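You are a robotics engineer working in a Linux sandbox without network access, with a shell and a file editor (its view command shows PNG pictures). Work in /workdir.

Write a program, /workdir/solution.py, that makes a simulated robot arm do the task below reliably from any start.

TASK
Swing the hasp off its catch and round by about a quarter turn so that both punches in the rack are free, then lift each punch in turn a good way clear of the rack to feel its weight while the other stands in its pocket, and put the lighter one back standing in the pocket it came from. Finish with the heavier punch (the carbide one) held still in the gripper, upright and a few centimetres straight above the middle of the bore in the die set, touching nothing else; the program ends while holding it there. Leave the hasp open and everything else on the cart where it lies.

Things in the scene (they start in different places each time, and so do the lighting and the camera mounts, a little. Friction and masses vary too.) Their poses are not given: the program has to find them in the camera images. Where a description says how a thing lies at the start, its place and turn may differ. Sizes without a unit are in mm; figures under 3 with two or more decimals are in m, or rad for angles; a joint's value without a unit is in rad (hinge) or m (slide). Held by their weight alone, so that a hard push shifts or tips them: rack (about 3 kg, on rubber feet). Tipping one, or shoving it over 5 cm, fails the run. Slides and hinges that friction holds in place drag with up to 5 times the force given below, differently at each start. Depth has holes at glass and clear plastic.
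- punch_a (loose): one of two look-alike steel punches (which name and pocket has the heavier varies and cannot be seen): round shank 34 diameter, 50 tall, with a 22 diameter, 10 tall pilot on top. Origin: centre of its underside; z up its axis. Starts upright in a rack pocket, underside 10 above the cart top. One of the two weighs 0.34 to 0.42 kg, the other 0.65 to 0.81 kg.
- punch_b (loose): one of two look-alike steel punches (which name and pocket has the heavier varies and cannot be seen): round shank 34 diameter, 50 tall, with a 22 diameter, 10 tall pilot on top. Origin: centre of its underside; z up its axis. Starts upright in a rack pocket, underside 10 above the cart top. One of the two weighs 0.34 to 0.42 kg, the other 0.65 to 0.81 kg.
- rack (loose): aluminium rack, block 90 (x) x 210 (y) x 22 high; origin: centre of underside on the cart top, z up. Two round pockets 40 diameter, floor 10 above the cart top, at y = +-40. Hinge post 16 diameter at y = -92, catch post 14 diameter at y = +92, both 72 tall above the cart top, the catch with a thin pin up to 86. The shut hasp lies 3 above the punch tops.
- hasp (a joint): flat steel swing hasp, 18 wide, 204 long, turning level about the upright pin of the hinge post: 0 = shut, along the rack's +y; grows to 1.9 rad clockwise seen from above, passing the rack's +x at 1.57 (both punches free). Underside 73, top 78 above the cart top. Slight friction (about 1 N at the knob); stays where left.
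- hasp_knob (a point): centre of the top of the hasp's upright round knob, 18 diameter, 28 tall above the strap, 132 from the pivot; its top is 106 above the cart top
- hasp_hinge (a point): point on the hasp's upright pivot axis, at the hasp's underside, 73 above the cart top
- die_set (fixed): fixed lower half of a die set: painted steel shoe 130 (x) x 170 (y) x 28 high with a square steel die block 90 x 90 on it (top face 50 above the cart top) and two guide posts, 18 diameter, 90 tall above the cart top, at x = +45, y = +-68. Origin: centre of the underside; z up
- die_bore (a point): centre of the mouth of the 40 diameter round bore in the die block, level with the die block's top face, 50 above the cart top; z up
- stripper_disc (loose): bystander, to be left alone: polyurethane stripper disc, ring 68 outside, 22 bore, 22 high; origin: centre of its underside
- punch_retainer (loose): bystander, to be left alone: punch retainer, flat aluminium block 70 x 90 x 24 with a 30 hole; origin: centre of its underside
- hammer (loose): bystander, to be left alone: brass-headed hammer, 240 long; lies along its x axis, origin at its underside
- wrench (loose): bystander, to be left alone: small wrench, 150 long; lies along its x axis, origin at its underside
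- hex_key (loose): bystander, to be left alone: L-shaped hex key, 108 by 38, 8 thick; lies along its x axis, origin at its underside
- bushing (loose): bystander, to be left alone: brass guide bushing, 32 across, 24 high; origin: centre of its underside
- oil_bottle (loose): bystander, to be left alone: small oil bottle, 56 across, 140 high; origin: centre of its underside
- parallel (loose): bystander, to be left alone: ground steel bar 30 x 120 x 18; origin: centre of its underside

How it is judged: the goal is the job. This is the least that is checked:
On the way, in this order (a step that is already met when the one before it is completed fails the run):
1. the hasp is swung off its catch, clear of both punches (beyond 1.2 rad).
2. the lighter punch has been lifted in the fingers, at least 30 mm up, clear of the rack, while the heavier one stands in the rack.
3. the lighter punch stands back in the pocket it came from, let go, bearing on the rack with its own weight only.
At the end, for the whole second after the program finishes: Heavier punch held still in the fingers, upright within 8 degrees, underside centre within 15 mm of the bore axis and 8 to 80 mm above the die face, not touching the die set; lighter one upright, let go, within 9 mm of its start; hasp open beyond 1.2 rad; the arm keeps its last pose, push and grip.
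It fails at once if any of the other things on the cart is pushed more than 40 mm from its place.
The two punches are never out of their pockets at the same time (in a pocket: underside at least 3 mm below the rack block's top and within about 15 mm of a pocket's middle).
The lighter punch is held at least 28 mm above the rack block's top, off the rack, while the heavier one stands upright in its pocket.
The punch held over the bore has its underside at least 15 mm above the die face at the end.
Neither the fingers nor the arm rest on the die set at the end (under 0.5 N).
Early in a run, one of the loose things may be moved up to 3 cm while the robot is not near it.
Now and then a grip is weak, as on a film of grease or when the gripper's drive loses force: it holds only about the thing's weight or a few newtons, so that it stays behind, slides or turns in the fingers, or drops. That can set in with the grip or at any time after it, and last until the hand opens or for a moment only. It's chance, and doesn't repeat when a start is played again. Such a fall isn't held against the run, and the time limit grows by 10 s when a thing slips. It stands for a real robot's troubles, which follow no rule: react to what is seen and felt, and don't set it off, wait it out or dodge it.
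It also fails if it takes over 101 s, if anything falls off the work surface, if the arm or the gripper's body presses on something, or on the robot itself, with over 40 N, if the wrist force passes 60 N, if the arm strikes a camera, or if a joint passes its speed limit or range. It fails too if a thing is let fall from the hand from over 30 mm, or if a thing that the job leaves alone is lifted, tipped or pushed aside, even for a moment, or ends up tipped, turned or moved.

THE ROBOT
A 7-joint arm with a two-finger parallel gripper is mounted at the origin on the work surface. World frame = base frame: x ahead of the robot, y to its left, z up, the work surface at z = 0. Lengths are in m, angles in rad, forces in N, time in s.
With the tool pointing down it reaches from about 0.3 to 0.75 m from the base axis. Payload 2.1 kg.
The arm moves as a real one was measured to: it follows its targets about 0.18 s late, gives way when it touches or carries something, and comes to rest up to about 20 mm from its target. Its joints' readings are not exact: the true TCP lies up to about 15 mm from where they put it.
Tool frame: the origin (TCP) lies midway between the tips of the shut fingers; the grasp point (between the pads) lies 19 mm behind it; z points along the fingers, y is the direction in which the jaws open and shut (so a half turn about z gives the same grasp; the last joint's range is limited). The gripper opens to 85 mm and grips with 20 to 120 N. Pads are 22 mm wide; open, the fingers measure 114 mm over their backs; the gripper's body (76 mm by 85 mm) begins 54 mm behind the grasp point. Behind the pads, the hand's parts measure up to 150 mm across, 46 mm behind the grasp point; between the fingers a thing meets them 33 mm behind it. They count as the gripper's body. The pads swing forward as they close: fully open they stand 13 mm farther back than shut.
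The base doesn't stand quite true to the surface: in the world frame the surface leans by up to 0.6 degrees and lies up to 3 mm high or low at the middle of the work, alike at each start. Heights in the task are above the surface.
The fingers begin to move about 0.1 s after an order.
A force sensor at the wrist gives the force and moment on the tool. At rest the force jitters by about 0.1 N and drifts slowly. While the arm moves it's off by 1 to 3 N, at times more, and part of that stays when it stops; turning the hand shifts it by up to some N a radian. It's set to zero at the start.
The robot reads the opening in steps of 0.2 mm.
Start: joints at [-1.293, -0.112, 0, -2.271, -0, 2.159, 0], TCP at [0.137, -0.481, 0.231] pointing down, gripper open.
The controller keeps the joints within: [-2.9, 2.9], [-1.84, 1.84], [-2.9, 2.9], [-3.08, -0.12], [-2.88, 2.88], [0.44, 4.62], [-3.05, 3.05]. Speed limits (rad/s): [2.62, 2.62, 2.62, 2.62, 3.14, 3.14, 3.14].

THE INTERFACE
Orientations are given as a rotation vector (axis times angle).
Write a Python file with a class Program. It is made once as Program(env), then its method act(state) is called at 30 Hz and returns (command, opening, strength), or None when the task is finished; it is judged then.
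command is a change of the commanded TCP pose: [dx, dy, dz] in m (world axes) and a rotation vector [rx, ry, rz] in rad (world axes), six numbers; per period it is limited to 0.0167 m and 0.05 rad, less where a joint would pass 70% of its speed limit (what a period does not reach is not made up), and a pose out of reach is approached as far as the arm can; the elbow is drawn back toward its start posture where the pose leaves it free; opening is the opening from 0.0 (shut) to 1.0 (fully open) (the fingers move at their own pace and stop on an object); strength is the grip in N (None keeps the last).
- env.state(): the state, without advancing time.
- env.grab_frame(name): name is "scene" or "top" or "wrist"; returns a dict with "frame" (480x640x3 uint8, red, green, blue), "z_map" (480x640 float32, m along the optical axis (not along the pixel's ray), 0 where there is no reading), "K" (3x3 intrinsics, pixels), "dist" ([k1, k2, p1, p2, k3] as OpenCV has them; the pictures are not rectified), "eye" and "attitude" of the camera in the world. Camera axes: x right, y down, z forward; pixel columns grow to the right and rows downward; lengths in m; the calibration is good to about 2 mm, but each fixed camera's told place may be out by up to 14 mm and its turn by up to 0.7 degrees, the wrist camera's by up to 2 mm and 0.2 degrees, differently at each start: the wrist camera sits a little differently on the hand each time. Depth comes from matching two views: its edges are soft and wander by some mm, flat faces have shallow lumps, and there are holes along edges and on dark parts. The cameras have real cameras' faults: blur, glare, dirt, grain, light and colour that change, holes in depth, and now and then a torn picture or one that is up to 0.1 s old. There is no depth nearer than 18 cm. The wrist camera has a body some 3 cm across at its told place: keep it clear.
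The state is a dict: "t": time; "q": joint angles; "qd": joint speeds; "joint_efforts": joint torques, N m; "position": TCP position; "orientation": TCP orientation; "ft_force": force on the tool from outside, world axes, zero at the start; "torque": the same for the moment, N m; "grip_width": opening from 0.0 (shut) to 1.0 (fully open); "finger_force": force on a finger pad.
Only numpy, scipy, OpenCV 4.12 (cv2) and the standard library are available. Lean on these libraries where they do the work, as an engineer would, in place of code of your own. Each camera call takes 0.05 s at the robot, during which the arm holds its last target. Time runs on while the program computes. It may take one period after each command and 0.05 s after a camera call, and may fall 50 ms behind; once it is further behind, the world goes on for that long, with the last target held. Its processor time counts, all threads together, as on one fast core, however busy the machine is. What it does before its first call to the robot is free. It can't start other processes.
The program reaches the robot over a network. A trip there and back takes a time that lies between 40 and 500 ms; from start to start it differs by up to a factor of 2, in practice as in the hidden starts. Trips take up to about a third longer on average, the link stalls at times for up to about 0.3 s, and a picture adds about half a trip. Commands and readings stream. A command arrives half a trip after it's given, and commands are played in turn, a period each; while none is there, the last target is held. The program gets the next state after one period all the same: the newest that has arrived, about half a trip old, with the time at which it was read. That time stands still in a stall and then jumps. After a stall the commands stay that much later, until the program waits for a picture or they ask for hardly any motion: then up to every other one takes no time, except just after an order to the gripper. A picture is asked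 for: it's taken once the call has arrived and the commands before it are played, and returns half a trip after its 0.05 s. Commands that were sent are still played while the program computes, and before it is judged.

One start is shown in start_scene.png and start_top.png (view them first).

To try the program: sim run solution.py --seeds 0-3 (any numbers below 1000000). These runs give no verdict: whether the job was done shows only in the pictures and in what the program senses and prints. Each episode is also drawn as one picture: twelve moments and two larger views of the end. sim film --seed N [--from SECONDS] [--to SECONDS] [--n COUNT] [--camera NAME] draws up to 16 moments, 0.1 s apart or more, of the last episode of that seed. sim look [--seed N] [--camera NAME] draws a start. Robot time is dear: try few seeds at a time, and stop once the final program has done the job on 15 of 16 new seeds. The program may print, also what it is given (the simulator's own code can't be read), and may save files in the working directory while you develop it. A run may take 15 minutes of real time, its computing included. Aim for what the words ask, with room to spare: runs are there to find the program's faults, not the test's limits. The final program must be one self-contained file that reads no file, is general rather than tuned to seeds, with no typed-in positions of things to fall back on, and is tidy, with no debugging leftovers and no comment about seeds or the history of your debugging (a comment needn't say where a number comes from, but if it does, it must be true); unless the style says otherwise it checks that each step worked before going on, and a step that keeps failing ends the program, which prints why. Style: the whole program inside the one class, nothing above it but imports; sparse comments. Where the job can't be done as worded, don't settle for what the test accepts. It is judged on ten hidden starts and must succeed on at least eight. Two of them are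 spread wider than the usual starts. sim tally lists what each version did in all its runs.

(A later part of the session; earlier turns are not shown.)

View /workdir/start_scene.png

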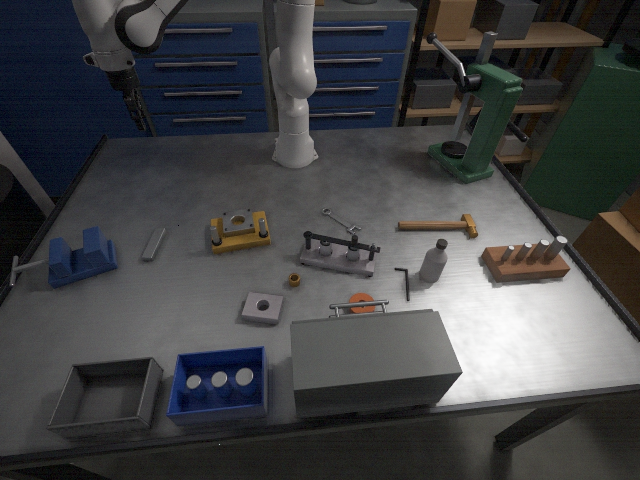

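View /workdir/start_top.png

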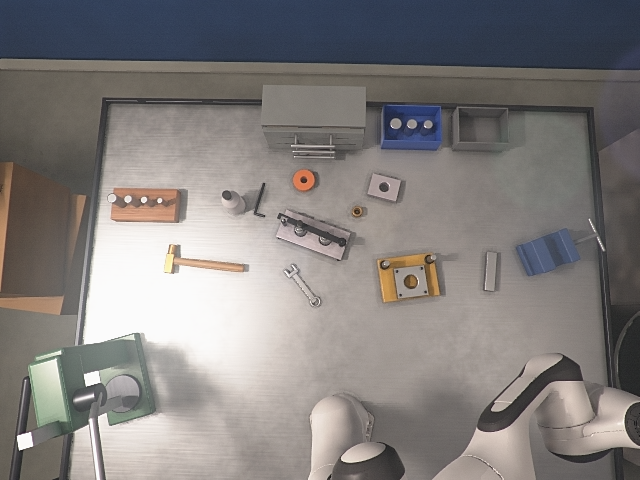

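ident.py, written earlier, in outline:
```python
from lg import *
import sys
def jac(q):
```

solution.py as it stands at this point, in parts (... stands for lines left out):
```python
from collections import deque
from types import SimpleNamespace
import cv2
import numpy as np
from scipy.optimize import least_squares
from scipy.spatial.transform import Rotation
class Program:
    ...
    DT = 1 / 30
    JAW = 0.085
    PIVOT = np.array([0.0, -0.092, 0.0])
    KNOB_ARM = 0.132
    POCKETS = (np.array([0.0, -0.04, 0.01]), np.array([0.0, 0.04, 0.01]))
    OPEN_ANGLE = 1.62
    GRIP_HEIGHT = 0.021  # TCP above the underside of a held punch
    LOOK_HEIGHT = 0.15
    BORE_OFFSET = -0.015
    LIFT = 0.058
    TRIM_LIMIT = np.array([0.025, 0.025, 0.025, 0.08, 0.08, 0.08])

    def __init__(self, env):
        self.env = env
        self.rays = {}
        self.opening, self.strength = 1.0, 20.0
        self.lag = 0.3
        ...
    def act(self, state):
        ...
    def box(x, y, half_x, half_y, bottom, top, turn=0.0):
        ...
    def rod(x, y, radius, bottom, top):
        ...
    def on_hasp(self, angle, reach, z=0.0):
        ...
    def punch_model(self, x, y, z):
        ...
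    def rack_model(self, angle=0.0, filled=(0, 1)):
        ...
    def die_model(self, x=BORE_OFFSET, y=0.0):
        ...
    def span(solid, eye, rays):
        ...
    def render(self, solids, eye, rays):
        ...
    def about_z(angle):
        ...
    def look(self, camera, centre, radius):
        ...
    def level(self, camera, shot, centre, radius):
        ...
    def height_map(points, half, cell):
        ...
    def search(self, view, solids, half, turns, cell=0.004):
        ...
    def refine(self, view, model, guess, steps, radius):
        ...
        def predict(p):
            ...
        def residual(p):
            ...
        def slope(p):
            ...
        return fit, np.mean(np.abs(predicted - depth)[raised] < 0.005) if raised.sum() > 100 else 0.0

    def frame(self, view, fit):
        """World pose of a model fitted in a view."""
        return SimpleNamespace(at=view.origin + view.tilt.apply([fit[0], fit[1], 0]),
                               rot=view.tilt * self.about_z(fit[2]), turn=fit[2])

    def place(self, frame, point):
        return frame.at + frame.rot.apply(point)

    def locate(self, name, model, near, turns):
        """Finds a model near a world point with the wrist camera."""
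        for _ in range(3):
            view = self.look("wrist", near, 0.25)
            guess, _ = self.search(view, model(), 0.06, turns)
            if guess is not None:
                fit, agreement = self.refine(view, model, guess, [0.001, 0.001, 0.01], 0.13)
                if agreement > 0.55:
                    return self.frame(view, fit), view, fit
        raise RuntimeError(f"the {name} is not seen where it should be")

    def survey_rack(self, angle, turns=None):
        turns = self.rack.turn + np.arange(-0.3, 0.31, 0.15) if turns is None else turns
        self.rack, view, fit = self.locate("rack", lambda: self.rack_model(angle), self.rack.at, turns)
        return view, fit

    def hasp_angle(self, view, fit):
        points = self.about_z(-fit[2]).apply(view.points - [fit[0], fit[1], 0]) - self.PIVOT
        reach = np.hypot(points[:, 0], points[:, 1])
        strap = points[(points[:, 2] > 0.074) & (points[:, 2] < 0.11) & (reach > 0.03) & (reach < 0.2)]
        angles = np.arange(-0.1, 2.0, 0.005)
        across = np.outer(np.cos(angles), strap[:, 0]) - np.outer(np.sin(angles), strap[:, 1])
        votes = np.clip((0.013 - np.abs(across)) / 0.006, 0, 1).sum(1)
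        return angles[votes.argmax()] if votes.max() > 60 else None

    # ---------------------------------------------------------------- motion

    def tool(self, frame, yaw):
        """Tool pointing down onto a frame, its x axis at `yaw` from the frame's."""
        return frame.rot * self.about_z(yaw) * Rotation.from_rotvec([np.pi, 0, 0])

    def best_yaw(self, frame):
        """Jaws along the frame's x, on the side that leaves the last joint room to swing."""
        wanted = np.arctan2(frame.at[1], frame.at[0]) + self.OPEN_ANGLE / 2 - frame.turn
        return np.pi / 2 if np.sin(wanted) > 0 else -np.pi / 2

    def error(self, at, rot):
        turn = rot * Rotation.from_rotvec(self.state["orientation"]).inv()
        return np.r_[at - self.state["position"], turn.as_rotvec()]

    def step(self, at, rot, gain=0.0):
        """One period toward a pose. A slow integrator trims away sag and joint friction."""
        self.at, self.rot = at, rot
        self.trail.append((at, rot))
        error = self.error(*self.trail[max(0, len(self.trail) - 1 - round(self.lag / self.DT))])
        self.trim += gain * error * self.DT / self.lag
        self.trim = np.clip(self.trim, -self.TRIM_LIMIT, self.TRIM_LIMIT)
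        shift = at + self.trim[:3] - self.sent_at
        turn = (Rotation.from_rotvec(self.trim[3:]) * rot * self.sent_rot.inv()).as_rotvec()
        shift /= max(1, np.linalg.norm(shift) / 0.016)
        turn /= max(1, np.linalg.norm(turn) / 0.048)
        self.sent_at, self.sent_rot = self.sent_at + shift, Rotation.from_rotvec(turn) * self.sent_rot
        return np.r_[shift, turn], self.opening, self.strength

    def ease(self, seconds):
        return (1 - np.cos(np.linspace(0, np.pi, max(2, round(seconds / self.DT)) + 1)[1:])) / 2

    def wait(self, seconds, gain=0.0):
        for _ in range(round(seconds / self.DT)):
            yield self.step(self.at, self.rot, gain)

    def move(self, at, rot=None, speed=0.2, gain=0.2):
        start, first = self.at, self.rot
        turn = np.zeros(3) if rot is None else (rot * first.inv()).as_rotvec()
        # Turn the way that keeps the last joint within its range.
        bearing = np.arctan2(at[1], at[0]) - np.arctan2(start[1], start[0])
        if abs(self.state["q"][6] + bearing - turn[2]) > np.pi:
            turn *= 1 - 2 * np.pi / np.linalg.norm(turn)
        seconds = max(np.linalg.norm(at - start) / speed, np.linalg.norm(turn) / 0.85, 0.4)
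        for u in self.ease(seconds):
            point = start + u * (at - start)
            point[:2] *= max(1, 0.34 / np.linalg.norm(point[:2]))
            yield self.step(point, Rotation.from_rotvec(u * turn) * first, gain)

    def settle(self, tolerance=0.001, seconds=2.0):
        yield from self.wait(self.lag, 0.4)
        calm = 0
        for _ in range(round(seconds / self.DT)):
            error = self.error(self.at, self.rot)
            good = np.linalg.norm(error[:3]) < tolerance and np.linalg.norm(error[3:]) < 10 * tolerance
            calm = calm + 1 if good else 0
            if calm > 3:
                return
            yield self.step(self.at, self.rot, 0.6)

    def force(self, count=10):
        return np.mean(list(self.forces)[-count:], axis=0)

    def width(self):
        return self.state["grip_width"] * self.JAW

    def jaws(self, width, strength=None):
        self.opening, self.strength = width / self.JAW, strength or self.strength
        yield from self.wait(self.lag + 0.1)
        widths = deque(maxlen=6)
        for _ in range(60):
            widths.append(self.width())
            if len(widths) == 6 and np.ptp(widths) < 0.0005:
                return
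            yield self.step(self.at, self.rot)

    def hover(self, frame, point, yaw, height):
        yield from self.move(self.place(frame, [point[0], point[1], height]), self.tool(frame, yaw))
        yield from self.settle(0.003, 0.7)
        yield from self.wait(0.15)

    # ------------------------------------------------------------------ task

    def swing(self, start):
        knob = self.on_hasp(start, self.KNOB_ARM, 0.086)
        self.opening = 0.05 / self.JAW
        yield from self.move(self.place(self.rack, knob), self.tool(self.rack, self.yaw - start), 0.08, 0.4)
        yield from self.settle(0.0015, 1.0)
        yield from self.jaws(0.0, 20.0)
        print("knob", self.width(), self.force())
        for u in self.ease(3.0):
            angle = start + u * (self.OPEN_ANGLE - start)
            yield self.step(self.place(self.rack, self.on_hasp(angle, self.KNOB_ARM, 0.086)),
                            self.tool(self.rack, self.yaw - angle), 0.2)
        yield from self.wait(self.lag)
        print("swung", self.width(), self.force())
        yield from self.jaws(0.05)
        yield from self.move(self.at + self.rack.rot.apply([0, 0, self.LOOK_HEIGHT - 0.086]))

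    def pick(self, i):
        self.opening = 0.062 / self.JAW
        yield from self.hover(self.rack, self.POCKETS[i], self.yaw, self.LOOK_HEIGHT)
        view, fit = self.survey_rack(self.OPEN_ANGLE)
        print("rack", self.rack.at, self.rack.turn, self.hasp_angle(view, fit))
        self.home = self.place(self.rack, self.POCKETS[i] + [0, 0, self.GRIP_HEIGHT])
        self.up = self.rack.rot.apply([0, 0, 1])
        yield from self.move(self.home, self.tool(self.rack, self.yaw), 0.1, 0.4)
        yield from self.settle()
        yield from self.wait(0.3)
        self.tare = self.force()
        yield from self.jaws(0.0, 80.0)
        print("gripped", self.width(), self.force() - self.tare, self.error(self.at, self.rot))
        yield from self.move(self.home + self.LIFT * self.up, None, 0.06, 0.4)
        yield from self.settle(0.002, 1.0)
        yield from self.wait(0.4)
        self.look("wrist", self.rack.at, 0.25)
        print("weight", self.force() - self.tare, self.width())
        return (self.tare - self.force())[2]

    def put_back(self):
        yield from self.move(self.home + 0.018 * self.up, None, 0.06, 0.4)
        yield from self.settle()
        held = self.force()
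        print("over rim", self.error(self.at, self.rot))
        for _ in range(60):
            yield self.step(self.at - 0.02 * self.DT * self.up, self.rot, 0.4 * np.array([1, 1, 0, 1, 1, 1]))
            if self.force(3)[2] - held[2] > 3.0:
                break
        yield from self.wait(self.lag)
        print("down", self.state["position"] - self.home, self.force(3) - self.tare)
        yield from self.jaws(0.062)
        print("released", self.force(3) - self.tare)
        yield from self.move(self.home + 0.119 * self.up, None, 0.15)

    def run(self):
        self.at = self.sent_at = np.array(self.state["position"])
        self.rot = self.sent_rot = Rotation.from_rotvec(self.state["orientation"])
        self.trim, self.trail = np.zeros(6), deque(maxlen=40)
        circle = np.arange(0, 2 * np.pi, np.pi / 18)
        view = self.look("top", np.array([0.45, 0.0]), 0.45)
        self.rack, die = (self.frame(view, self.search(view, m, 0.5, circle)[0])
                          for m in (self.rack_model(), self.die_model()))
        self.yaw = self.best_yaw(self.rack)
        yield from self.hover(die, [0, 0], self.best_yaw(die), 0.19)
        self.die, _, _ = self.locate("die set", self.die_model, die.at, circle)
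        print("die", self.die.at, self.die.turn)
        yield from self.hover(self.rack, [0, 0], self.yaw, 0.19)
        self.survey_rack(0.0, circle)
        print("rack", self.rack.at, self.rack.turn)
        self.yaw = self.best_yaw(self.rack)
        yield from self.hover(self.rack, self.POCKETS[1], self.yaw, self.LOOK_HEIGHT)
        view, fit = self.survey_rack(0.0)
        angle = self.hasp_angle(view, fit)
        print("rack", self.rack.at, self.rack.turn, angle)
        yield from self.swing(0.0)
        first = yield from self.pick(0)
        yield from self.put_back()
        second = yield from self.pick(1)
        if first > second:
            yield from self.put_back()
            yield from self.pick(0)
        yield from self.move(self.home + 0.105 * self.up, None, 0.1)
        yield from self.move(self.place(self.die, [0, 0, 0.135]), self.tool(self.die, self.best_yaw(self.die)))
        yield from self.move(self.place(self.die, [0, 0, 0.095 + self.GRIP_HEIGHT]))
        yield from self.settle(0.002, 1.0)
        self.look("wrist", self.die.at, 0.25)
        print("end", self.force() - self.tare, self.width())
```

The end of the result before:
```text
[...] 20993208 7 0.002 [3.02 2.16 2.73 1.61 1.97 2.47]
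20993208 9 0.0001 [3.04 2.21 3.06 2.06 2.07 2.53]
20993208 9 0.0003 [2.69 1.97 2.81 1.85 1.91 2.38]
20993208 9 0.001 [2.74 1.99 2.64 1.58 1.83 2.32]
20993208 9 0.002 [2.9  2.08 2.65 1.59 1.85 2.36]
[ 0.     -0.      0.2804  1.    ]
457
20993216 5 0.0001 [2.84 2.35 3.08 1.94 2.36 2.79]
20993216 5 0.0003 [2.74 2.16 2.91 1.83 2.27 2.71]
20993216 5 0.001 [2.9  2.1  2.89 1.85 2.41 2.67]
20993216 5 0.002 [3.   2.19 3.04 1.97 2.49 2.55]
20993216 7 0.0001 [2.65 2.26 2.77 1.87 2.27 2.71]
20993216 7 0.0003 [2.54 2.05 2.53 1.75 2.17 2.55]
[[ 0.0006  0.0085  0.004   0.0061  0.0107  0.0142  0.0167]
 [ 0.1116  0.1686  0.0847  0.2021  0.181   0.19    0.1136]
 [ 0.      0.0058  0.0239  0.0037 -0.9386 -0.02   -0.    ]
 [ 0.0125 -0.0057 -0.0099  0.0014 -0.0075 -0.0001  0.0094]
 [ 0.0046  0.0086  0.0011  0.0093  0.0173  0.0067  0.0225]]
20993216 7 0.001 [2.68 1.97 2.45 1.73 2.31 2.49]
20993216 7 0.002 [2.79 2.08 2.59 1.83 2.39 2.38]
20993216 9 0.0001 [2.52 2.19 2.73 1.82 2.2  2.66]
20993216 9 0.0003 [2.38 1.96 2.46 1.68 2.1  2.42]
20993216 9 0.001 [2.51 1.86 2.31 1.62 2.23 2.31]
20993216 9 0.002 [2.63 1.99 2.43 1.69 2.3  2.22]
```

```bash
cd /workdir; cat > id2.py <<'E'
from ident import *
S,t,q,qd,J=prep('20993208')
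cp=np.array([s[1]+s[3][:3] for s in S]);cr=R.from_rotvec([s[3][3:] for s in S])*R.from_rotvec([s[2] for s in S])
p=np.array([s[0]['position'] for s in S]);r=R.from_rotvec([s[0]['orientation'] for s in S])
idx=np.maximum(np.arange(len(q))-4,0)
e=np.c_[cp[idx]-p,(cr[idx]*r.inv()).as_rotvec()]
E=np.einsum('nij,nj->ni',np.linalg.pinv(J),e)
np.set_printoptions(precision=1)
i0=np.searchsorted(t,22)
for i in range(i0,np.searchsorted(t,33),3): print(f'{t[i]:.2f}',' | '.join(f'{(q[i,j]-q[i0,j])*1000:7.1f} {E[i,j]*1000:6.1f} {qd[i,j]*1000:5.0f}' for j in (1,3,5,0,6)),S[i][0]['ft_force'][2].round(1))
E
python3 id2.py
```

```text
22.18     0.0  -27.1    -2 |     0.0  -24.5     0 |     0.0   16.9     1 |     0.0    0.7     5 |     0.0  -11.9     0 -0.0
22.27    -0.0  -26.6     1 |    -0.0  -24.5    -1 |     0.0   17.6     2 |     0.2    0.9     1 |    -0.1  -11.1    -2 0.2
22.38    -0.0  -20.8     0 |     0.0  -26.4    -1 |     0.0   25.7     2 |     0.3    1.4     3 |    -0.2   -8.7     1 0.1
22.48     0.0   -9.1    -0 |    -0.6  -30.6   -16 |     1.3   41.3    32 |     1.8    1.9    27 |    -0.2   -6.6    -2 0.3
22.57     0.0    8.0    -1 |    -4.5  -33.7   -69 |     7.5   59.6    97 |     5.0    2.6    36 |    -0.2   -4.7    -0 0.6
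22.68     0.3   29.9    16 |   -14.4  -32.0  -123 |    21.2   76.5   177 |     9.0    3.3    41 |    -0.2   -2.5     0 0.8
22.77     5.6   51.8    97 |   -27.4  -26.6  -132 |    42.8   89.5   255 |    13.2    4.1    42 |    -0.3    0.0     1 1.3
22.88    20.5   68.8   199 |   -39.7  -19.1  -109 |    72.0   96.3   323 |    17.5    5.2    43 |    -0.3    2.9    -1 0.9
22.97    42.8   80.9   285 |   -48.4  -11.5   -81 |   103.5   99.3   359 |    21.6    6.5    45 |    -0.3    5.8     1 0.9
23.07    77.3   81.0   348 |   -54.8   -1.6   -37 |   143.3   89.4   368 |    26.5    8.3    44 |    -0.2    8.6     2 -0.0
23.17   110.3   78.4   369 |   -56.4    5.2     1 |   176.2   80.7   347 |    30.8   10.0    45 |    -0.2   10.8     0 -0.1
23.27   148.9   63.9   338 |   -56.5   12.2    -1 |   212.5   60.8   318 |    35.8   11.7    45 |    -0.2   12.1     0 -0.0
23.38   180.0   47.7   278 |   -56.5   18.1    -1 |   241.2   40.6   256 |    40.3   12.7    44 |    -0.3   13.0     2 -0.2
23.48   204.2   28.7   201 |   -56.5   22.5    -1 |   263.1   19.2   180 |    44.6   13.2    40 |    -0.2   13.1    -1 -0.6
23.57   219.5   15.2   106 |   -56.4   25.9     5 |   276.6    4.2    85 |    48.4   13.3    37 |    -0.2   13.2    -0 -0.4
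23.68   226.1    9.6    26 |   -55.1   27.8    23 |   280.6   -1.8     3 |    51.8   13.0    32 |    -0.3   13.3    -2 -0.2
23.77   226.8    9.5    -1 |   -52.2   28.3    39 |   280.7   -4.1    -0 |    54.8   12.3    29 |    -0.2   13.3     1 0.1
23.88   226.8    9.9     2 |   -48.6   29.4    37 |   280.6   -7.7    -4 |    57.6   11.8    25 |    -0.2   13.9    -5 0.1
23.98   226.9   10.1    -1 |   -45.2   30.2    31 |   280.6  -11.4    -0 |    60.1   11.3    27 |    -0.2   14.2     0 0.1
24.07   226.8   10.5    -1 |   -42.1   30.5    31 |   280.6  -15.0    -1 |    62.5   10.7    22 |    -0.2   14.5    -1 -0.0
24.17   226.9   10.6    -0 |   -39.5   30.7    28 |   280.6  -18.7     0 |    64.4   10.0    21 |    -0.2   14.8     0 0.3
24.27   226.8   10.9     1 |   -36.8   30.3    20 |   280.6  -22.4     1 |    66.5    9.3    17 |    -0.3   15.0    -1 0.4
24.38   226.8   11.1     0 |   -35.0   30.2    14 |   280.6  -26.0    -1 |    68.3    8.5    14 |    -0.3   15.0    -1 -0.2
24.48   226.8   11.3    -1 |   -33.9   30.4     9 |   280.6  -29.7    -2 |    69.6    7.8    14 |    -0.2   15.1     2 -0.1
24.57   226.8   11.5    -0 |   -33.2   30.7     3 |   280.2  -33.0   -13 |    70.8    7.0    13 |    -0.3   15.1     1 -0.1
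24.68   226.8   11.7    -0 |   -32.4   30.8     6 |   277.9  -34.3   -30 |    72.0    6.1     8 |    -0.2   15.0     1 -0.2
24.77   226.8   11.8     2 |   -31.7   30.8     8 |   274.5  -34.4   -36 |    72.9    5.2     9 |    -0.2   15.0     0 -0.1
24.88   226.8   12.1     1 |   -31.0   30.6     4 |   271.0  -33.8   -36 |    73.7    4.3     6 |    -0.3   15.0    -1 0.1
24.98   226.8   12.3     2 |   -30.4   30.4     6 |   267.5  -32.6   -33 |    74.4    3.6     6 |    -0.2   14.7    -2 -0.3
25.07   226.8   12.5     1 |   -29.9   30.3     5 |   264.6  -31.3   -27 |    75.2    3.3    11 |    -0.2   14.4    -0 0.1
25.18   226.9   12.6    -1 |   -29.6   30.1     1 |   262.3  -29.9   -20 |    76.0    3.0     9 |    -0.3   13.9    -0 0.2
25.27   227.0   12.6     2 |   -29.3   29.9     3 |   260.7  -28.7   -13 |    76.7    2.9     8 |    -0.2   13.3     0 0.2
25.38   227.2   12.6     1 |   -29.2   29.8    -0 |   259.6  -27.7    -7 |    77.4    2.9     5 |    -0.2   12.7     1 -0.1
25.48   227.4   12.5     2 |   -29.1   29.6     1 |   259.2  -27.0    -2 |    78.0    2.9     8 |    -0.3   12.0    -0 0.1
25.57   227.6   12.3     2 |   -29.0   29.5    -1 |   259.0  -26.8     1 |    78.6    3.1     6 |    -0.2   11.4    -0 0.0
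25.68   227.8   12.2     2 |   -29.0   29.5    -0 |   259.0  -26.7    -2 |    79.4    3.2     8 |    -0.2   11.0     1 -0.1
25.77   227.8   12.1    -1 |   -28.9   29.5     2 |   259.0  -26.7    -1 |    80.2    3.3     8 |    -0.2   10.6     0 0.1
25.88   227.8   12.0    -1 |   -28.9   29.4     1 |   259.0  -26.7    -1 |    81.0    3.2    10 |    -0.3   10.2    -1 0.1
25.98   227.9   12.0     2 |   -28.9   29.4     0 |   259.0  -26.7    -3 |    82.1    3.0    10 |    -0.2    9.7    -1 -0.1
26.07   227.9   12.0     2 |   -28.9   29.4    -0 |   259.0  -26.7    -1 |    82.9    2.9     9 |    -0.3    9.4     1 0.1
26.18   227.3   12.6   -42 |   -28.2   28.7    13 |   255.4  -23.0  -100 |    83.8    2.7     8 |    -0.2    9.0     0 -1.3
26.27   227.5   12.4     1 |   -27.2   27.7     0 |   253.0  -20.6    -1 |    84.9    2.4     7 |    -0.2    8.7    -0 1.3
26.37   227.5   12.4    -1 |   -27.1   27.6     0 |   253.0  -20.6    -2 |    85.6    2.3     8 |    -0.3    8.4     1 1.0
26.48   227.6   12.0     0 |   -27.2   27.6     1 |   253.0  -20.6    -0 |    86.5    2.1     8 |    -0.2    7.7     2 1.1
26.57   227.5    6.5     0 |   -27.2   26.8     2 |   253.0  -24.6     2 |    87.2    1.6     7 |    -0.2    6.3    -1 1.2
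26.68   227.6   -5.1     1 |   -27.1   25.4     4 |   253.0  -34.0     1 |    87.8    1.1     5 |    -0.2    4.8    -1 0.6
26.77   227.5  -21.4     1 |   -26.8   23.3     6 |   252.7  -47.6   -11 |    88.3    0.4     5 |    -0.2    3.0    -1 -1.9
26.88   227.6  -41.2     2 |   -25.5   20.0    26 |   249.7  -61.4   -55 |    88.7   -0.4     4 |    -0.2    1.2    -1 -3.6
26.98   227.0  -61.8   -22 |   -20.8   13.5    54 |   241.2  -71.5  -132 |    89.0   -1.1     1 |    -0.3   -0.7    -1 -4.1
27.07   220.9  -76.8  -103 |   -15.9    7.4    42 |   225.6  -74.8  -180 |    89.3   -1.8     5 |    -0.2   -2.6    -1 -4.5
27.18   206.8  -81.7  -177 |   -12.5    4.0    32 |   206.4  -72.9  -176 |    89.9   -2.4     3 |    -0.2   -4.5    -3 -4.4
27.27   186.9  -76.6  -218 |    -9.3    1.7    26 |   187.7  -67.8  -198 |    90.3   -2.8     3 |    -0.2   -6.3     3 -3.6
27.38   164.6  -63.8  -223 |    -7.7    0.7     2 |   167.9  -56.1  -185 |    90.5   -3.0     1 |    -0.2   -8.1    -0 -3.0
27.48   144.4  -48.4  -180 |    -7.6    0.0     2 |   151.0  -42.1  -146 |    90.8   -3.2     4 |    -0.3   -9.7     0 -3.3
27.57   129.8  -38.0  -111 |    -7.6   -1.4    -1 |   139.4  -32.0   -82 |    91.2   -3.5     5 |    -0.2  -11.4     1 -2.8
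27.68   122.1  -33.5   -47 |    -7.6   -3.6     0 |   133.7  -26.9   -34 |    91.6   -3.9     6 |    -0.2  -13.3    -1 -2.9
27.77   119.6  -33.7    -6 |    -7.6   -6.4    -0 |   131.8  -24.6    -7 |    91.9   -4.4     3 |    -0.2  -15.3    -2 -3.3
27.88   119.5  -36.1    -1 |    -7.6  -10.3    -2 |   131.4  -22.7    -4 |    92.1   -5.1     2 |    -0.2  -18.0    -1 -3.6
27.98   119.6  -38.5     1 |    -7.6  -14.2    -0 |   131.1  -20.8    -2 |    92.1   -5.7     0 |    -0.2  -20.7     2 -3.5
28.07   119.5  -40.7     0 |    -7.6  -18.1     2 |   130.9  -18.8    -2 |    92.2   -6.4    -2 |    -0.2  -23.4     2 -3.6
28.18   119.5  -42.9     1 |    -7.7  -21.9    -2 |   130.8  -17.0    -2 |    92.2   -7.0    -1 |    -0.2  -26.0    -2 -3.5
28.27   119.4  -45.0    -5 |    -8.5  -24.9   -18 |   130.8  -15.3    -0 |    92.2   -7.5    -1 |    -0.7  -28.2   -10 -3.6
28.38   118.3  -46.3   -13 |   -10.8  -26.4   -26 |   130.8  -13.5     1 |    92.2   -7.7    -2 |    -2.6  -29.1   -23 -3.6
28.48   116.8  -47.0   -20 |   -13.5  -27.3   -31 |   130.7  -11.8     0 |    92.2   -7.8     2 |    -4.9  -29.5   -27 -3.4
28.57   114.6  -46.7   -23 |   -16.7  -27.1   -32 |   130.8  -10.1     3 |    92.3   -7.7    -2 |    -7.6  -29.1   -28 -3.4
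28.68   112.2  -45.9   -23 |   -20.0  -26.3   -31 |   130.8   -8.5     2 |    92.2   -7.5    -0 |   -10.3  -28.4   -26 -3.6
28.77   109.8  -44.4   -24 |   -23.0  -24.6   -28 |   130.8   -7.4    -1 |    92.2   -7.1    -1 |   -12.5  -27.2   -24 -3.4
28.88   107.6  -42.3   -19 |   -25.5  -22.0   -21 |   130.8   -7.5     1 |    92.2   -6.7    -1 |   -14.5  -25.4   -14 -3.5
28.98   106.1  -40.8   -13 |   -27.2  -20.3   -12 |   130.8   -7.5     1 |    92.2   -6.4    -1 |   -15.5  -24.4    -7 -3.5
29.33   105.1  -39.8    -2 |   -28.4  -19.1    -1 |   130.8   -7.6     0 |    92.6   -6.1     2 |   -16.4  -23.7     0 -3.6
29.43   105.1  -39.2    -1 |   -28.3  -19.2     2 |   130.8   -6.6     2 |    92.6   -6.1     1 |   -16.5  -23.7     2 -3.6
29.53   105.1  -32.1    -1 |   -28.4  -20.1     1 |   130.7    2.4     0 |    92.7   -6.0     1 |   -16.5  -23.3    -2 -3.5
29.63   105.1  -18.1     0 |   -28.8  -21.5   -11 |   130.8   19.0    -0 |    92.8   -5.9     2 |   -16.5  -22.7     1 -3.4
29.73   105.1   -0.4    -2 |   -31.3  -21.2   -42 |   130.7   40.0    -1 |    93.0   -5.7     4 |   -16.6  -22.0    -1 -3.3
29.83   105.6   17.5    20 |   -37.8  -16.6   -82 |   135.2   56.8   102 |    93.3   -5.5     2 |   -16.7  -21.3     0 -2.9
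29.93   111.1   28.2    94 |   -46.1   -8.7   -78 |   150.3   59.8   189 |    93.7   -5.5     1 |   -16.8  -20.8    -1 -2.9
30.02   123.0   27.7   160 |   -51.8   -1.5   -45 |   169.2   52.3   216 |    93.9   -5.6     2 |   -16.7  -20.5     1 -3.1
30.13   142.2   14.3   187 |   -54.4    3.9    -1 |   191.4   34.5   183 |    94.1   -5.8    -0 |   -16.7  -20.4     0 -3.9
30.23   158.6    3.3   136 |   -54.4    6.7     1 |   207.6   22.0   131 |    94.3   -5.8    -0 |   -16.8  -20.0    -1 -3.9
30.33   168.7   -2.5    68 |   -54.4    9.4     0 |   217.7   14.8    73 |    94.4   -5.7    -0 |   -16.9  -19.6     1 -3.8
30.43   173.0   -3.2    21 |   -54.3   12.6     2 |   223.1   11.3    38 |    94.5   -5.5     3 |   -16.9  -19.3     1 -3.7
30.53   174.0   -0.7     0 |   -54.3   16.7     2 |   225.9    9.5    22 |    94.9   -5.3     4 |   -16.9  -18.8    -0 -3.5
30.63   173.9    2.2     0 |   -54.3   21.0    -2 |   228.1    7.5    23 |    95.2   -5.0     5 |   -16.9  -18.4     0 -3.3
30.73   174.0    4.9     2 |   -54.3   25.1     1 |   230.2    5.2    21 |    95.7   -4.8     4 |   -16.9  -18.0    -1 -3.4
30.83   174.2    7.5     4 |   -54.3   29.4     4 |   232.1    2.7    15 |    96.2   -4.6     5 |   -16.9  -17.7     3 -3.4
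30.93   175.1    9.3    13 |   -52.9   32.2    22 |   232.9    0.8     1 |    96.7   -4.5     4 |   -16.9  -17.4    -1 -3.5
31.03   176.9   10.2    20 |   -50.1   33.6    33 |   232.9   -0.6     1 |    97.1   -4.3     4 |   -16.9  -17.0     2 -3.5
31.13   179.4   10.2    26 |   -46.4   33.7    37 |   232.9   -2.0    -2 |    97.6   -4.2     3 |   -16.9  -16.8     0 -3.5
31.23   182.2    9.5    27 |   -42.5   33.0    40 |   232.9   -3.5     2 |    98.0   -4.1     5 |   -16.8  -16.6    -1 -3.3
31.33   185.1    8.2    28 |   -38.7   31.8    35 |   232.9   -5.0     0 |    98.4   -4.0     3 |   -16.9  -16.3     1 -3.6
31.43   187.7    6.6    23 |   -35.4   30.3    31 |   232.9   -6.5    -1 |    98.8   -3.9     5 |   -16.9  -16.0    -3 -3.2
31.53   189.8    6.3    19 |   -32.8   28.7    25 |   232.9   -6.4    -0 |    99.1   -3.8     4 |   -16.8  -15.9     1 -3.5
31.63   191.5    9.0    14 |   -30.9   27.3    16 |   232.9   -3.3     1 |    99.4   -3.7     3 |   -16.8  -15.6     1 -3.4
31.73   193.0   11.6    23 |   -29.6   26.2    10 |   232.9   -0.0     0 |    99.7   -3.7     1 |   -16.9  -15.4     1 -3.1
31.83   195.6   12.9    29 |   -29.0   25.5     5 |   232.9    3.2     2 |    99.9   -3.6    -1 |   -16.9  -15.1    -0 -3.1
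31.93   199.1   13.3    36 |   -28.3   24.7     7 |   232.9    6.6     2 |   100.2   -3.5     1 |   -16.9  -14.9     0 -3.5
32.03   203.2   13.1    44 |   -27.9   24.1     3 |   234.0    9.2    24 |   100.4   -3.5     3 |   -16.9  -14.7    -2 -3.5
32.13   206.8   13.5    27 |   -27.7   23.7     1 |   235.1   12.3     2 |   100.6   -3.4     3 |   -16.9  -14.4    -0 -3.0
32.23   210.4   13.9    43 |   -27.8   23.6     1 |   237.6   14.4    46 |   101.0   -3.5     3 |   -16.9  -14.2     1 -3.0
32.33   215.0   13.5    45 |   -27.8   23.4     1 |   242.1   14.8    48 |   101.2   -3.4     1 |   -16.8  -14.0    -2 -3.2
32.43   219.6   13.1    47 |   -27.7   23.3    -2 |   246.9   14.9    47 |   101.2   -3.3     2 |   -16.9  -13.6     0 -3.4
32.53   224.2   12.7    46 |   -27.7   23.4    -4 |   251.7   15.0    47 |   101.3   -3.2    -0 |   -16.8  -13.4     1 -3.4
32.63   227.3   13.9     3 |   -27.7   23.4    -2 |   255.2   16.4     4 |   101.5   -3.1     4 |   -16.9  -13.1    -1 1.4
32.73   227.3   18.3    -1 |   -27.7   23.6     1 |   255.2   21.1     1 |   101.7   -3.1    -1 |   -16.9  -12.9    -0 2.8
32.83   227.3   18.3    -0 |   -27.7   23.5    -0 |   255.2   21.1    -1 |   101.8   -3.1     1 |   -16.9  -12.9     1 3.0
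32.93   227.3   18.3     0 |   -27.7   23.6     3 |   255.2   21.1    -2 |   102.0   -3.2     3 |   -16.9  -13.0    -2 3.0
```

```bash
cd /workdir; cat > id3.py <<'E'
from ident import *
for name in sys.argv[1:]:
  S,t,q,qd,J=prep(name)
  cp=np.array([s[1]+s[3][:3] for s in S]);cr=R.from_rotvec([s[3][3:] for s in S])*R.from_rotvec([s[2] for s in S])
  p=np.array([s[0]['position'] for s in S]);r=R.from_rotvec([s[0]['orientation'] for s in S])
  W=np.array([np.r_[0,0,s[0]['ft_force'][2],0,0,0] for s in S]);W=cv2.GaussianBlur(W,(1,15),4);tau=np.einsum('nij,ni->nj',J,W)
  ok=np.array([('swing' not in s[5]) and s[0]['ft_force'][2]<1.5 for s in S])&~(np.convolve(np.diff(t,prepend=0)>.07,np.ones(15))[:len(t)]>0)
  qdd=np.gradient(cv2.GaussianBlur(qd,(1,5),1),axis=0)*30
  for lag in (5,):
    idx=np.maximum(np.arange(len(q))-lag,0)
    e=np.c_[cp[idx]-p,(cr[idx]*r.inv()).as_rotvec()]
    E=np.einsum('nij,nj->ni',np.linalg.pinv(J),e)
    for j in range(7):
        m=ok&(abs(qd[:,j])>.012)&(abs(qd).max(1)<.3)
        A=np.c_[np.sign(qd[:,j]),qd[:,j],qdd[:,j],-tau[:,j]*(j in(1,3,5)),np.ones(len(q))][m]
        c=np.linalg.lstsq(A,E[m,j],rcond=None)[0];print(j+1,m.sum(),c,(E[m,j]-A@c).std().round(4))
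E
python3 id3.py 20993208 20993216
```

```text
1 230 [0.0025 0.0739 0.0178 0.     0.0056] 0.0058
2 378 [ 0.0234  0.1296  0.0225  0.0054 -0.007 ] 0.0081
3 239 [ 0.0061 -0.0043  0.0149  0.     -0.0014] 0.008
4 294 [ 0.0198  0.2366  0.0158 -0.0026  0.0024] 0.0111
5 107 [ 0.0147  0.1469 -0.0121  0.     -0.0042] 0.0088
6 322 [ 0.0193  0.1683  0.0182 -0.007  -0.0098] 0.0058
7 137 [0.0261 0.1695 0.0141 0.     0.0002] 0.0065
1 202 [0.0032 0.0231 0.0167 0.     0.0032] 0.0097
2 319 [ 0.0256  0.1531  0.0205  0.0049 -0.0117] 0.0095
3 202 [ 0.0062 -0.0074  0.0177  0.      0.0002] 0.0106
4 207 [ 0.0163  0.2307  0.0136  0.0048 -0.0018] 0.0092
5 149 [ 0.0218  0.0306  0.0013  0.     -0.0073] 0.0063
6 291 [ 0.0184  0.1486  0.0189 -0.0304  0.0034] 0.0082
7 146 [ 0.0461  0.0249  0.0254  0.     -0.0116] 0.0306
```

```bash
cd /workdir; python3 - <<'E'
s=open('solution.py').read()
s=s[:s.index("    def place(self")]
s=s.replace("    TRIM_LIMIT","""    GRIP = 80.0
    # Link lengths and twists of the arm (modified Denavit-Hartenberg: a, d, alpha).
    LINKS = ((0, 0.333, 0), (0, 0, -90), (0, 0.316, 90), (0.0825, 0, 90),
             (-0.0825, 0.384, -90), (0, 0, 90), (0.088, 0, 90))
    # Most of each joint's friction, as the lead its target needs before it moves.
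    FRICTION = np.array([0.006, 0.017, 0.006, 0.018, 0.012, 0.013, 0.018])
    TRIM_LIMIT""")
s+='''    def place(self, frame, point):
        return frame.at + frame.rot.apply(point)

    def local(self, view, fit):
        return self.about_z(-fit[2]).apply(view.points - [fit[0], fit[1], 0])

    def hasp_angle(self, points):
        x, y, z = (points - self.PIVOT).T
        strap = (z > 0.074) & (z < 0.11) & (np.abs(np.hypot(x, y) - 0.115) < 0.085)
        angles = np.arange(-0.1, 2.0, 0.01)
        across = np.outer(np.cos(angles), x[strap]) - np.outer(np.sin(angles), y[strap])
        along = np.outer(np.sin(angles), x[strap]) + np.outer(np.cos(angles), y[strap])
        votes = (np.clip((0.013 - np.abs(across)) / 0.006, 0, 1) * (along > 0)).sum(1)
        return angles[votes.argmax()] if votes.max() > 60 else self.hasp

    def survey_die(self):
        for _ in range(3):
            view = self.look("wrist", self.die.at, 0.25)
            guess, _ = self.search(view, self.die_model(), 0.06, self.CIRCLE)
            if guess is not None:
                fit, agreement = self.refine(view, self.die_model, np.r_[guess, self.BORE_OFFSET, 0],
                                             [0.001, 0.001, 0.01, 0.001, 0.001], 0.12)
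                if agreement > 0.7:
                    self.die, self.bore = self.frame(view, fit), np.r_[fit[3:], 0.05]
                    return
        raise RuntimeError("the die set is not seen where it should be")

    def survey_rack(self, turns=None):
        """Updates the rack's pose and the hasp's angle; returns the points seen, in the rack's frame."""
        turns = self.rack.turn + np.arange(-0.3, 0.31, 0.1) if turns is None else turns
        for _ in range(3):
            view = self.look("wrist", self.rack.at, 0.25)
            guess, _ = self.search(view, self.rack_model(self.hasp), 0.06, turns)
            if guess is not None:
                guess = np.r_[guess, self.hasp_angle(self.local(view, guess))]
                fit, agreement = self.refine(view, self.rack_model, guess, [0.001, 0.001, 0.01, 0.01], 0.13)
                if agreement > 0.7:
                    self.rack, self.hasp = self.frame(view, fit), fit[3]
                    print("rack", self.rack.at, round(fit[2], 3), round(fit[3], 3), round(agreement, 2))
                    return self.local(view, fit)
        raise RuntimeError("the rack is not seen where it should be")

    def seated(self, points, pocket):
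        column = points[np.hypot(*(points[:, :2] - pocket[:2]).T) < 0.012, 2]
        print("column", len(column), np.percentile(column, [25, 50, 75]) if len(column) else None)
        return len(column) > 20 and abs(np.percentile(column, 75) - pocket[2] - 0.06) < 0.004

    # ---------------------------------------------------------------- motion

    def tool(self, frame, yaw):
        """Tool pointing down onto a frame, its x axis at `yaw` from the frame's."""
        return frame.rot * self.about_z(yaw) * Rotation.from_rotvec([np.pi, 0, 0])

    def best_yaw(self, frame):
        """Jaws along the frame's x, on the side that leaves the last joint room to swing."""
        wanted = np.arctan2(frame.at[1], frame.at[0]) + self.OPEN_ANGLE / 2 - frame.turn
        return np.pi / 2 if np.sin(wanted) > 0 else -np.pi / 2

    def jacobian(self):
        pose, axes, origins = np.eye(4), [], []
        for q, (a, d, alpha) in zip(self.state["q"], self.LINKS):
            c, s, ca, sa = np.cos(q), np.sin(q), np.cos(np.radians(alpha)), np.sin(np.radians(alpha))
            pose = pose @ [[c, -s, 0, a], [s * ca, c * ca, -sa, -sa * d], [s * sa, c * sa, ca, ca * d], [0, 0, 0, 1]]
            axes.append(pose[:3, 2])
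            origins.append(pose[:3, 3])
        return np.c_[np.cross(axes, self.state["position"] - np.array(origins)), axes].T

    def error(self, at, rot):
        turn = rot * Rotation.from_rotvec(self.state["orientation"]).inv()
        return np.r_[at - self.state["position"], turn.as_rotvec()]

    def step(self, at, rot, gain=0.0):
        """One period toward a pose, leading each joint by its friction and trimming away the sag."""
        self.at, self.rot = at, rot
        self.trail.append((at, rot))
        jacobian = self.jacobian()
        to_go = np.linalg.pinv(jacobian, 0.01) @ self.error(at, rot)
        self.lead += 0.35 * (jacobian @ (self.FRICTION * np.tanh(to_go / 0.0015)) - self.lead)
        due = self.trail[max(0, len(self.trail) - 1 - round(self.lag / self.DT))]
        behind = np.clip(self.error(*due), -self.TRIM_LIMIT / 3, self.TRIM_LIMIT / 3)
        gain = gain / (1 + (np.linalg.norm(at - due[0]) / self.lag / 0.05) ** 2)
        self.trim = np.clip(self.trim + gain * behind * self.DT / self.lag, -self.TRIM_LIMIT, self.TRIM_LIMIT)
        offset = self.trim + self.lead
        shift = at + offset[:3] - self.sent_at
        turn = (Rotation.from_rotvec(offset[3:]) * rot * self.sent_rot.inv()).as_rotvec()
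        shift /= max(1, np.linalg.norm(shift) / 0.016)
        turn /= max(1, np.linalg.norm(turn) / 0.048)
        self.sent_at, self.sent_rot = self.sent_at + shift, Rotation.from_rotvec(turn) * self.sent_rot
        return np.r_[shift, turn], self.opening, self.strength

    def ease(self, seconds):
        return (1 - np.cos(np.linspace(0, np.pi, max(2, round(seconds / self.DT)) + 1)[1:])) / 2

    def wait(self, seconds, gain=0.0):
        for _ in range(round(seconds / self.DT)):
            yield self.step(self.at, self.rot, gain)

    def move(self, at, rot=None, speed=0.22):
        start, first = self.at, self.rot
        turn = np.zeros(3) if rot is None else (rot * first.inv()).as_rotvec()
        # Turn the way that keeps the last joint within its range.
        bearing = np.arctan2(at[1], at[0]) - np.arctan2(start[1], start[0])
        if abs(turn[2]) > 0.5 and abs(self.state["q"][6] + bearing - turn[2]) > np.pi:
            turn *= 1 - 2 * np.pi / np.linalg.norm(turn)
        distance = np.linalg.norm(at - start)
        seconds = max(distance / speed, np.sqrt(distance / 0.15), np.linalg.norm(turn) / 0.85)
        nearest = min(0.36, np.linalg.norm(start[:2]), np.linalg.norm(at[:2]))
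        for u in self.ease(seconds):
            point = start + u * (at - start)
            point[:2] *= max(1, nearest / np.linalg.norm(point[:2]))
            yield self.step(point, Rotation.from_rotvec(u * turn) * first, 0.3)

    def settle(self, tolerance=0.001, seconds=2.0):
        yield from self.wait(self.lag, 0.3)
        calm = 0
        for _ in range(round(seconds / self.DT)):
            error = self.error(self.at, self.rot)
            good = np.linalg.norm(error[:3]) < tolerance and np.linalg.norm(error[3:]) < 12 * tolerance
            calm = calm + 1 if good else 0
            if calm > 3:
                return
            yield self.step(self.at, self.rot, 0.5)

    def until(self, motion, event):
        """Runs a motion, breaking it off on an event; returns whether the event came."""
        for command in motion:
            yield command
            if event():
                return True
        return False

    def force(self, count=10):
        return np.mean(list(self.forces)[-count:], axis=0)

    def width(self):
        return self.state["grip_width"] * self.JAW

    def jaws(self, width, strength=None):
        self.opening, self.strength = width / self.JAW, strength or self.strength
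        yield from self.wait(self.lag)
        times, widths = deque(maxlen=5), deque(maxlen=5)
        for _ in range(60):
            if not times or self.state["t"] > times[-1]:
                times.append(self.state["t"])
                widths.append(self.width())
            arrived = abs(self.width() - width) < 0.003 or self.state["finger_force"] > 1 or len(times) == 5
            if len(widths) == 5 and np.ptp(widths) < 0.0005 and arrived:
                return
            yield self.step(self.at, self.rot)

    def hover(self, frame, point, yaw, height):
        yield from self.move(self.place(frame, [point[0], point[1], height]), self.tool(frame, yaw))
        yield from self.settle(0.004, 0.7)
        yield from self.wait(0.1)

    # ------------------------------------------------------------------ task

    def swing(self):
        start = self.hasp
        self.opening = 0.05 / self.JAW
        yield from self.move(self.place(self.rack, self.on_hasp(start, self.KNOB_ARM, 0.086)),
                             self.tool(self.rack, self.yaw - start), 0.08)
        yield from self.settle(0.002, 1.0)
        yield from self.jaws(0.021, 20.0)
        for u in self.ease(2.6):
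            angle = start + u * (self.OPEN_ANGLE - start)
            yield self.step(self.place(self.rack, self.on_hasp(angle, self.KNOB_ARM, 0.086)),
                            self.tool(self.rack, self.yaw - angle), 0.2)
        yield from self.wait(self.lag)
        print("swung", self.width(), self.force())
        self.hasp = self.OPEN_ANGLE
        yield from self.jaws(0.05)
        yield from self.move(self.at + self.rack.rot.apply([0, 0, self.LOOK_HEIGHT - 0.086]))

    def pick(self, i):
        self.opening = 0.062 / self.JAW
        yield from self.hover(self.rack, self.POCKETS[i], self.yaw, self.LOOK_HEIGHT)
        points = self.survey_rack()
        print([self.seated(points, p) for p in self.POCKETS])
        self.home = self.place(self.rack, self.POCKETS[i] + [0, 0, self.GRIP_HEIGHT])
        self.up = self.rack.rot.apply([0, 0, 1])
        yield from self.move(self.home, self.tool(self.rack, self.yaw), 0.1)
        yield from self.settle()
        yield from self.wait(0.2)
        self.tare = self.force()
        yield from self.jaws(0.0, self.GRIP)
        print("gripped", self.width(), self.force() - self.tare, self.error(self.at, self.rot))
        yield from self.move(self.home + self.LIFT * self.up, None, 0.06)
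        yield from self.settle(0.003, 1.0)
        yield from self.wait(0.4)
        self.look("wrist", self.rack.at, 0.25)
        print("weight", self.force() - self.tare, self.width())
        return (self.tare - self.force())[2]

    def put_back(self):
        yield from self.move(self.home + 0.02 * self.up, None, 0.06)
        yield from self.settle(0.0012)
        held = self.force()
        print("over rim", self.error(self.at, self.rot))
        for _ in range(60):
            yield self.step(self.at - 0.02 * self.DT * self.up, self.rot, 0.4 * np.array([1, 1, 0, 1, 1, 1]))
            if self.force(3)[2] - held[2] > 3.0:
                break
        yield from self.wait(self.lag)
        print("down", self.state["position"] - self.home, self.force(3) - self.tare)
        yield from self.jaws(0.062)
        print("released", self.force(3) - self.tare)
        yield from self.move(self.home + 0.119 * self.up, None, 0.15)

    def run(self):
        self.at = self.sent_at = np.array(self.state["position"])
        self.rot = self.sent_rot = Rotation.from_rotvec(self.state["orientation"])
        self.trim, self.lead, self.trail = np.zeros(6), np.zeros(6), deque(maxlen=40)
        self.hasp = 0.0
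        view = self.look("top", np.array([0.45, 0.0]), 0.45)
        self.rack, self.die = (self.frame(view, self.search(view, m, 0.5, self.CIRCLE)[0])
                          for m in (self.rack_model(), self.die_model()))
        self.yaw = self.best_yaw(self.rack)
        yield from self.hover(self.die, [0, 0], self.best_yaw(self.die), 0.19)
        self.survey_die()
        print("die", self.die.at, self.die.turn, self.bore)
        yield from self.hover(self.rack, [0, 0], self.yaw, 0.19)
        self.survey_rack(self.CIRCLE)
        self.yaw = self.best_yaw(self.rack)
        yield from self.hover(self.rack, self.POCKETS[1], self.yaw, self.LOOK_HEIGHT)
        self.survey_rack()
        yield from self.swing()
        first = yield from self.pick(0)
        yield from self.put_back()
        second = yield from self.pick(1)
        if first > second:
            yield from self.put_back()
            yield from self.pick(0)
        yield from self.move(self.home + 0.105 * self.up, None, 0.1)
        yield from self.move(self.place(self.die, self.bore + [0, 0, 0.085]), self.tool(self.die, self.best_yaw(self.die)))
        yield from self.move(self.place(self.die, self.bore + [0, 0, 0.045 + self.GRIP_HEIGHT]))
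        yield from self.settle(0.002, 1.0)
        self.look("wrist", self.die.at, 0.25)
        print("end", self.force() - self.tare, self.width())
'''
s=s.replace("    LIFT =","    CIRCLE = np.radians(np.arange(0, 360, 10))\n    LIFT =")
open('solution.py','w').write(s)
E
cat solution.py wrap.txt > dev.py; sim run dev.py --seeds 3-6
```

```text
seed 3: ran (60.78 s, 2.24 s of it while the program computed)
  peaks (forces smoothed over 0.04 s; joint_speed as a share of its limit): {'wrist_N': 15.82, 'joint_speed': 0.38}
  printed:
    log 21238632_5204
    die [ 0.4937 -0.208   0.0063] 6.070901204506921 [-0.0148 -0.0003  0.05  ]
    rack [0.5611 0.2163 0.0048] 0.1 0.035 0.95
    rack [0.5602 0.2176 0.0051] 0.105 0.039 0.96
    swung 0.020950409836065574 [-2.4774  3.4082  2.3444]
    rack [0.5602 0.2162 0.0047] 0.102 1.581 0.96
    column 407 [0.0679 0.0698 0.0704]
    column 326 [0.069  0.0701 0.0706]
    [np.True_, np.True_]
    gripped 0.03174959016393442 [-0.4593  0.0536 -0.0578] [ 0.0011 -0.0002  0.0019  0.0032 -0.0034  0.0036]
    weight [ 0.0027 -0.0344 -7.3283] 0.03174959016393442
    over rim [-0.0095  0.0009 -0.0043 -0.0063  0.0193  0.0071]
    down [-0.0071 -0.0005  0.0108] [-0.3804  0.2412 -7.8897]
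    released [ 0.1127 -0.1222  0.3226]
    rack [0.5606 0.2174 0.0052] 0.108 1.589 0.86
    column 456 [0.0462 0.0482 0.0507]
    column 390 [0.0683 0.0698 0.0705]
    [np.False_, np.True_]
    gripped 0.03131762295081967 [-1.3056 -0.6777  7.8507] [-0.0049 -0.0008 -0.0156 -0.0001  0.0072  0.0004]
    weight [ 0.381   0.1703 -2.6437] 0.03131762295081967
    over rim [-0.0016 -0.0001  0.0039 -0.0014  0.0043  0.0007]
    down [0.0012 0.0004 0.0159] [-1.1115 -0.9531  9.5577]
    released [ 0.0467 -0.1465  0.2006]
    rack [0.5596 0.216  0.0048] 0.112 1.573 0.82
    column 387 [0.0459 0.0481 0.0505]
    column 288 [0.0652 0.0695 0.0703]
    [np.False_, np.True_]
    gripped 0.03369344262295082 [-2.0155  1.1218 -3.7259] [ 0.0007  0.      0.0029  0.0012 -0.0046 -0.0003]
    weight [-0.0529  0.2132 -7.7822] 0.03369344262295082
    end [ 0.2002  1.0487 -7.8763] 0.03369344262295082
seed 4: ran (48.03 s, 1.88 s of it while the program computed)
  peaks (forces smoothed over 0.04 s; joint_speed as a share of its limit): {'wrist_N': 12.12, 'joint_speed': 0.4}
  printed:
    log 21238566_5205
    die [0.594  0.2792 0.0032] 6.078051201395958 [-0.0143 -0.0002  0.05  ]
    rack [ 0.6067 -0.2227  0.0057] 6.075 0.058 0.95
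    rack [ 0.607  -0.2213  0.006 ] 6.075 0.056 0.96
    swung 0.020950409836065574 [-0.1587  0.4991 -0.3292]
    rack [ 0.6057 -0.2227  0.0048] 6.075 1.624 0.96
    column 407 [0.0686 0.0697 0.0703]
    column 338 [0.0668 0.0694 0.0701]
    [np.True_, np.True_]
    gripped 0.03282950819672131 [-2.3924  2.3302 -1.7482] [-0.0024  0.0002 -0.0075  0.0003 -0.0025 -0.0006]
    weight [-0.0972  0.3308 -4.2509] 0.03282950819672131
    over rim [-0.0091  0.008  -0.0118  0.0144  0.0259  0.0048]
    down [-0.0045  0.0065  0.0141] [-0.2027 -0.7646 -1.629 ]
    released [-0.1452 -0.1112 -0.3997]
    rack [ 0.607  -0.2222  0.0059] 6.074 1.611 0.96
    column 493 [0.0685 0.0698 0.0705]
    column 378 [0.0677 0.0694 0.0701]
    [np.True_, np.True_]
    gripped 0.031101639344262293 [-3.1505  2.6394  2.4909] [ 0.0001  0.0025 -0.0101  0.0017 -0.0005  0.0037]
    weight [ 0.0376  0.1986 -6.687 ] 0.031101639344262293
    end [-0.3505 -0.592  -7.5335] 0.031101639344262293
seed 5: ran (49.93 s, 1.96 s of it while the program computed)
  peaks (forces smoothed over 0.04 s; joint_speed as a share of its limit): {'wrist_N': 36.94, 'joint_speed': 0.36}
  printed:
    log 21238599_5209
    die [ 0.5146 -0.2812  0.0087] 6.001417059117273 [-0.0144  0.0001  0.05  ]
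    rack [0.488  0.1731 0.0066] 5.879 0.031 0.93
    rack [0.4883 0.174  0.0061] 5.886 0.032 0.95
    swung 0.020950409836065574 [-0.5298  2.9196 -0.7166]
    rack [0.4877 0.1729 0.0064] 5.886 1.589 0.95
    column 403 [0.0672 0.0689 0.0696]
    column 270 [0.0663 0.069  0.0697]
    [np.True_, np.True_]
    gripped 0.03153360655737705 [-1.1171 -0.0292 -0.857 ] [-0.0021 -0.004  -0.0022 -0.0012  0.0061 -0.0072]
    weight [-0.5056 -0.0168 -0.223 ] 0.0
    over rim [-0.0256 -0.0066 -0.0046 -0.0134  0.0486  0.0032]
    down [0.0257 0.0019 0.0226] [15.7516  2.5822 27.4272]
    released [-1.7445 -0.0906  7.8479]
    rack [0.4886 0.1736 0.0061] 5.888 1.584 0.84
    column 457 [0.0461 0.0481 0.0506]
    column 416 [0.0672 0.069  0.0696]
    [np.False_, np.True_]
    gripped 0.03174959016393442 [-2.5116 -0.8122 -2.5797] [-0.0007 -0.002   0.0006 -0.0016  0.0024 -0.002 ]
    weight [-0.4983 -0.1726 -4.2463] 0.03174959016393442
    end [-0.158   0.1226 -3.8614] 0.03174959016393442
seed 6: ran (48.89 s, 2.27 s of it while the program computed)
  peaks (forces smoothed over 0.04 s; joint_speed as a share of its limit): {'wrist_N': 20.64, 'joint_speed': 0.43}
  printed:
    log 21238566_5206
    die [0.5477 0.2231 0.0047] 6.172217966102516 [-0.0149 -0.0001  0.05  ]
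    rack [ 0.4768 -0.1252  0.0057] 0.205 0.016 0.95
    rack [ 0.4769 -0.1237  0.0063] 0.208 0.014 0.97
    swung 0.020950409836065574 [ 0.6382  2.0016 -0.1231]
    rack [ 0.4756 -0.1256  0.0054] 0.212 1.622 0.96
    column 428 [0.0682 0.0699 0.0706]
    column 373 [0.0673 0.0701 0.0707]
    [np.True_, np.True_]
    gripped 0.03174959016393442 [ 0.2323 -0.011   0.5776] [-0.0001 -0.001  -0.0007 -0.0008 -0.0013 -0.0021]
    weight [ 0.1377 -0.2312 -3.7164] 0.03174959016393442
    over rim [ 0.0103 -0.003   0.0074 -0.0067 -0.026   0.0007]
    down [ 0.0019 -0.0003  0.0007] [-3.4789  0.7185  9.3247]
    released [-1.0912  0.6949  2.4536]
    rack [ 0.4778 -0.1243  0.0063] 0.213 1.615 0.96
    column 572 [0.0691 0.0702 0.0708]
    column 461 [0.0686 0.07   0.0706]
    [np.True_, np.True_]
    gripped 0.03153360655737705 [ 0.1643 -0.178   0.524 ] [-0.0009  0.0015 -0.002   0.0004 -0.0007  0.0008]
    weight [-0.181   0.0675 -8.0028] 0.03153360655737705
    end [ 0.4161  0.2106 -7.5863] 0.03153360655737705
seed 3 drawn, picture: /workdir/pics/film_8_3.png
seed 4 drawn, picture: /workdir/pics/film_8_4.png
seed 5 drawn, picture: /workdir/pics/film_8_5.png
seed 6 drawn, picture: /workdir/pics/film_8_6.png
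4 run
```

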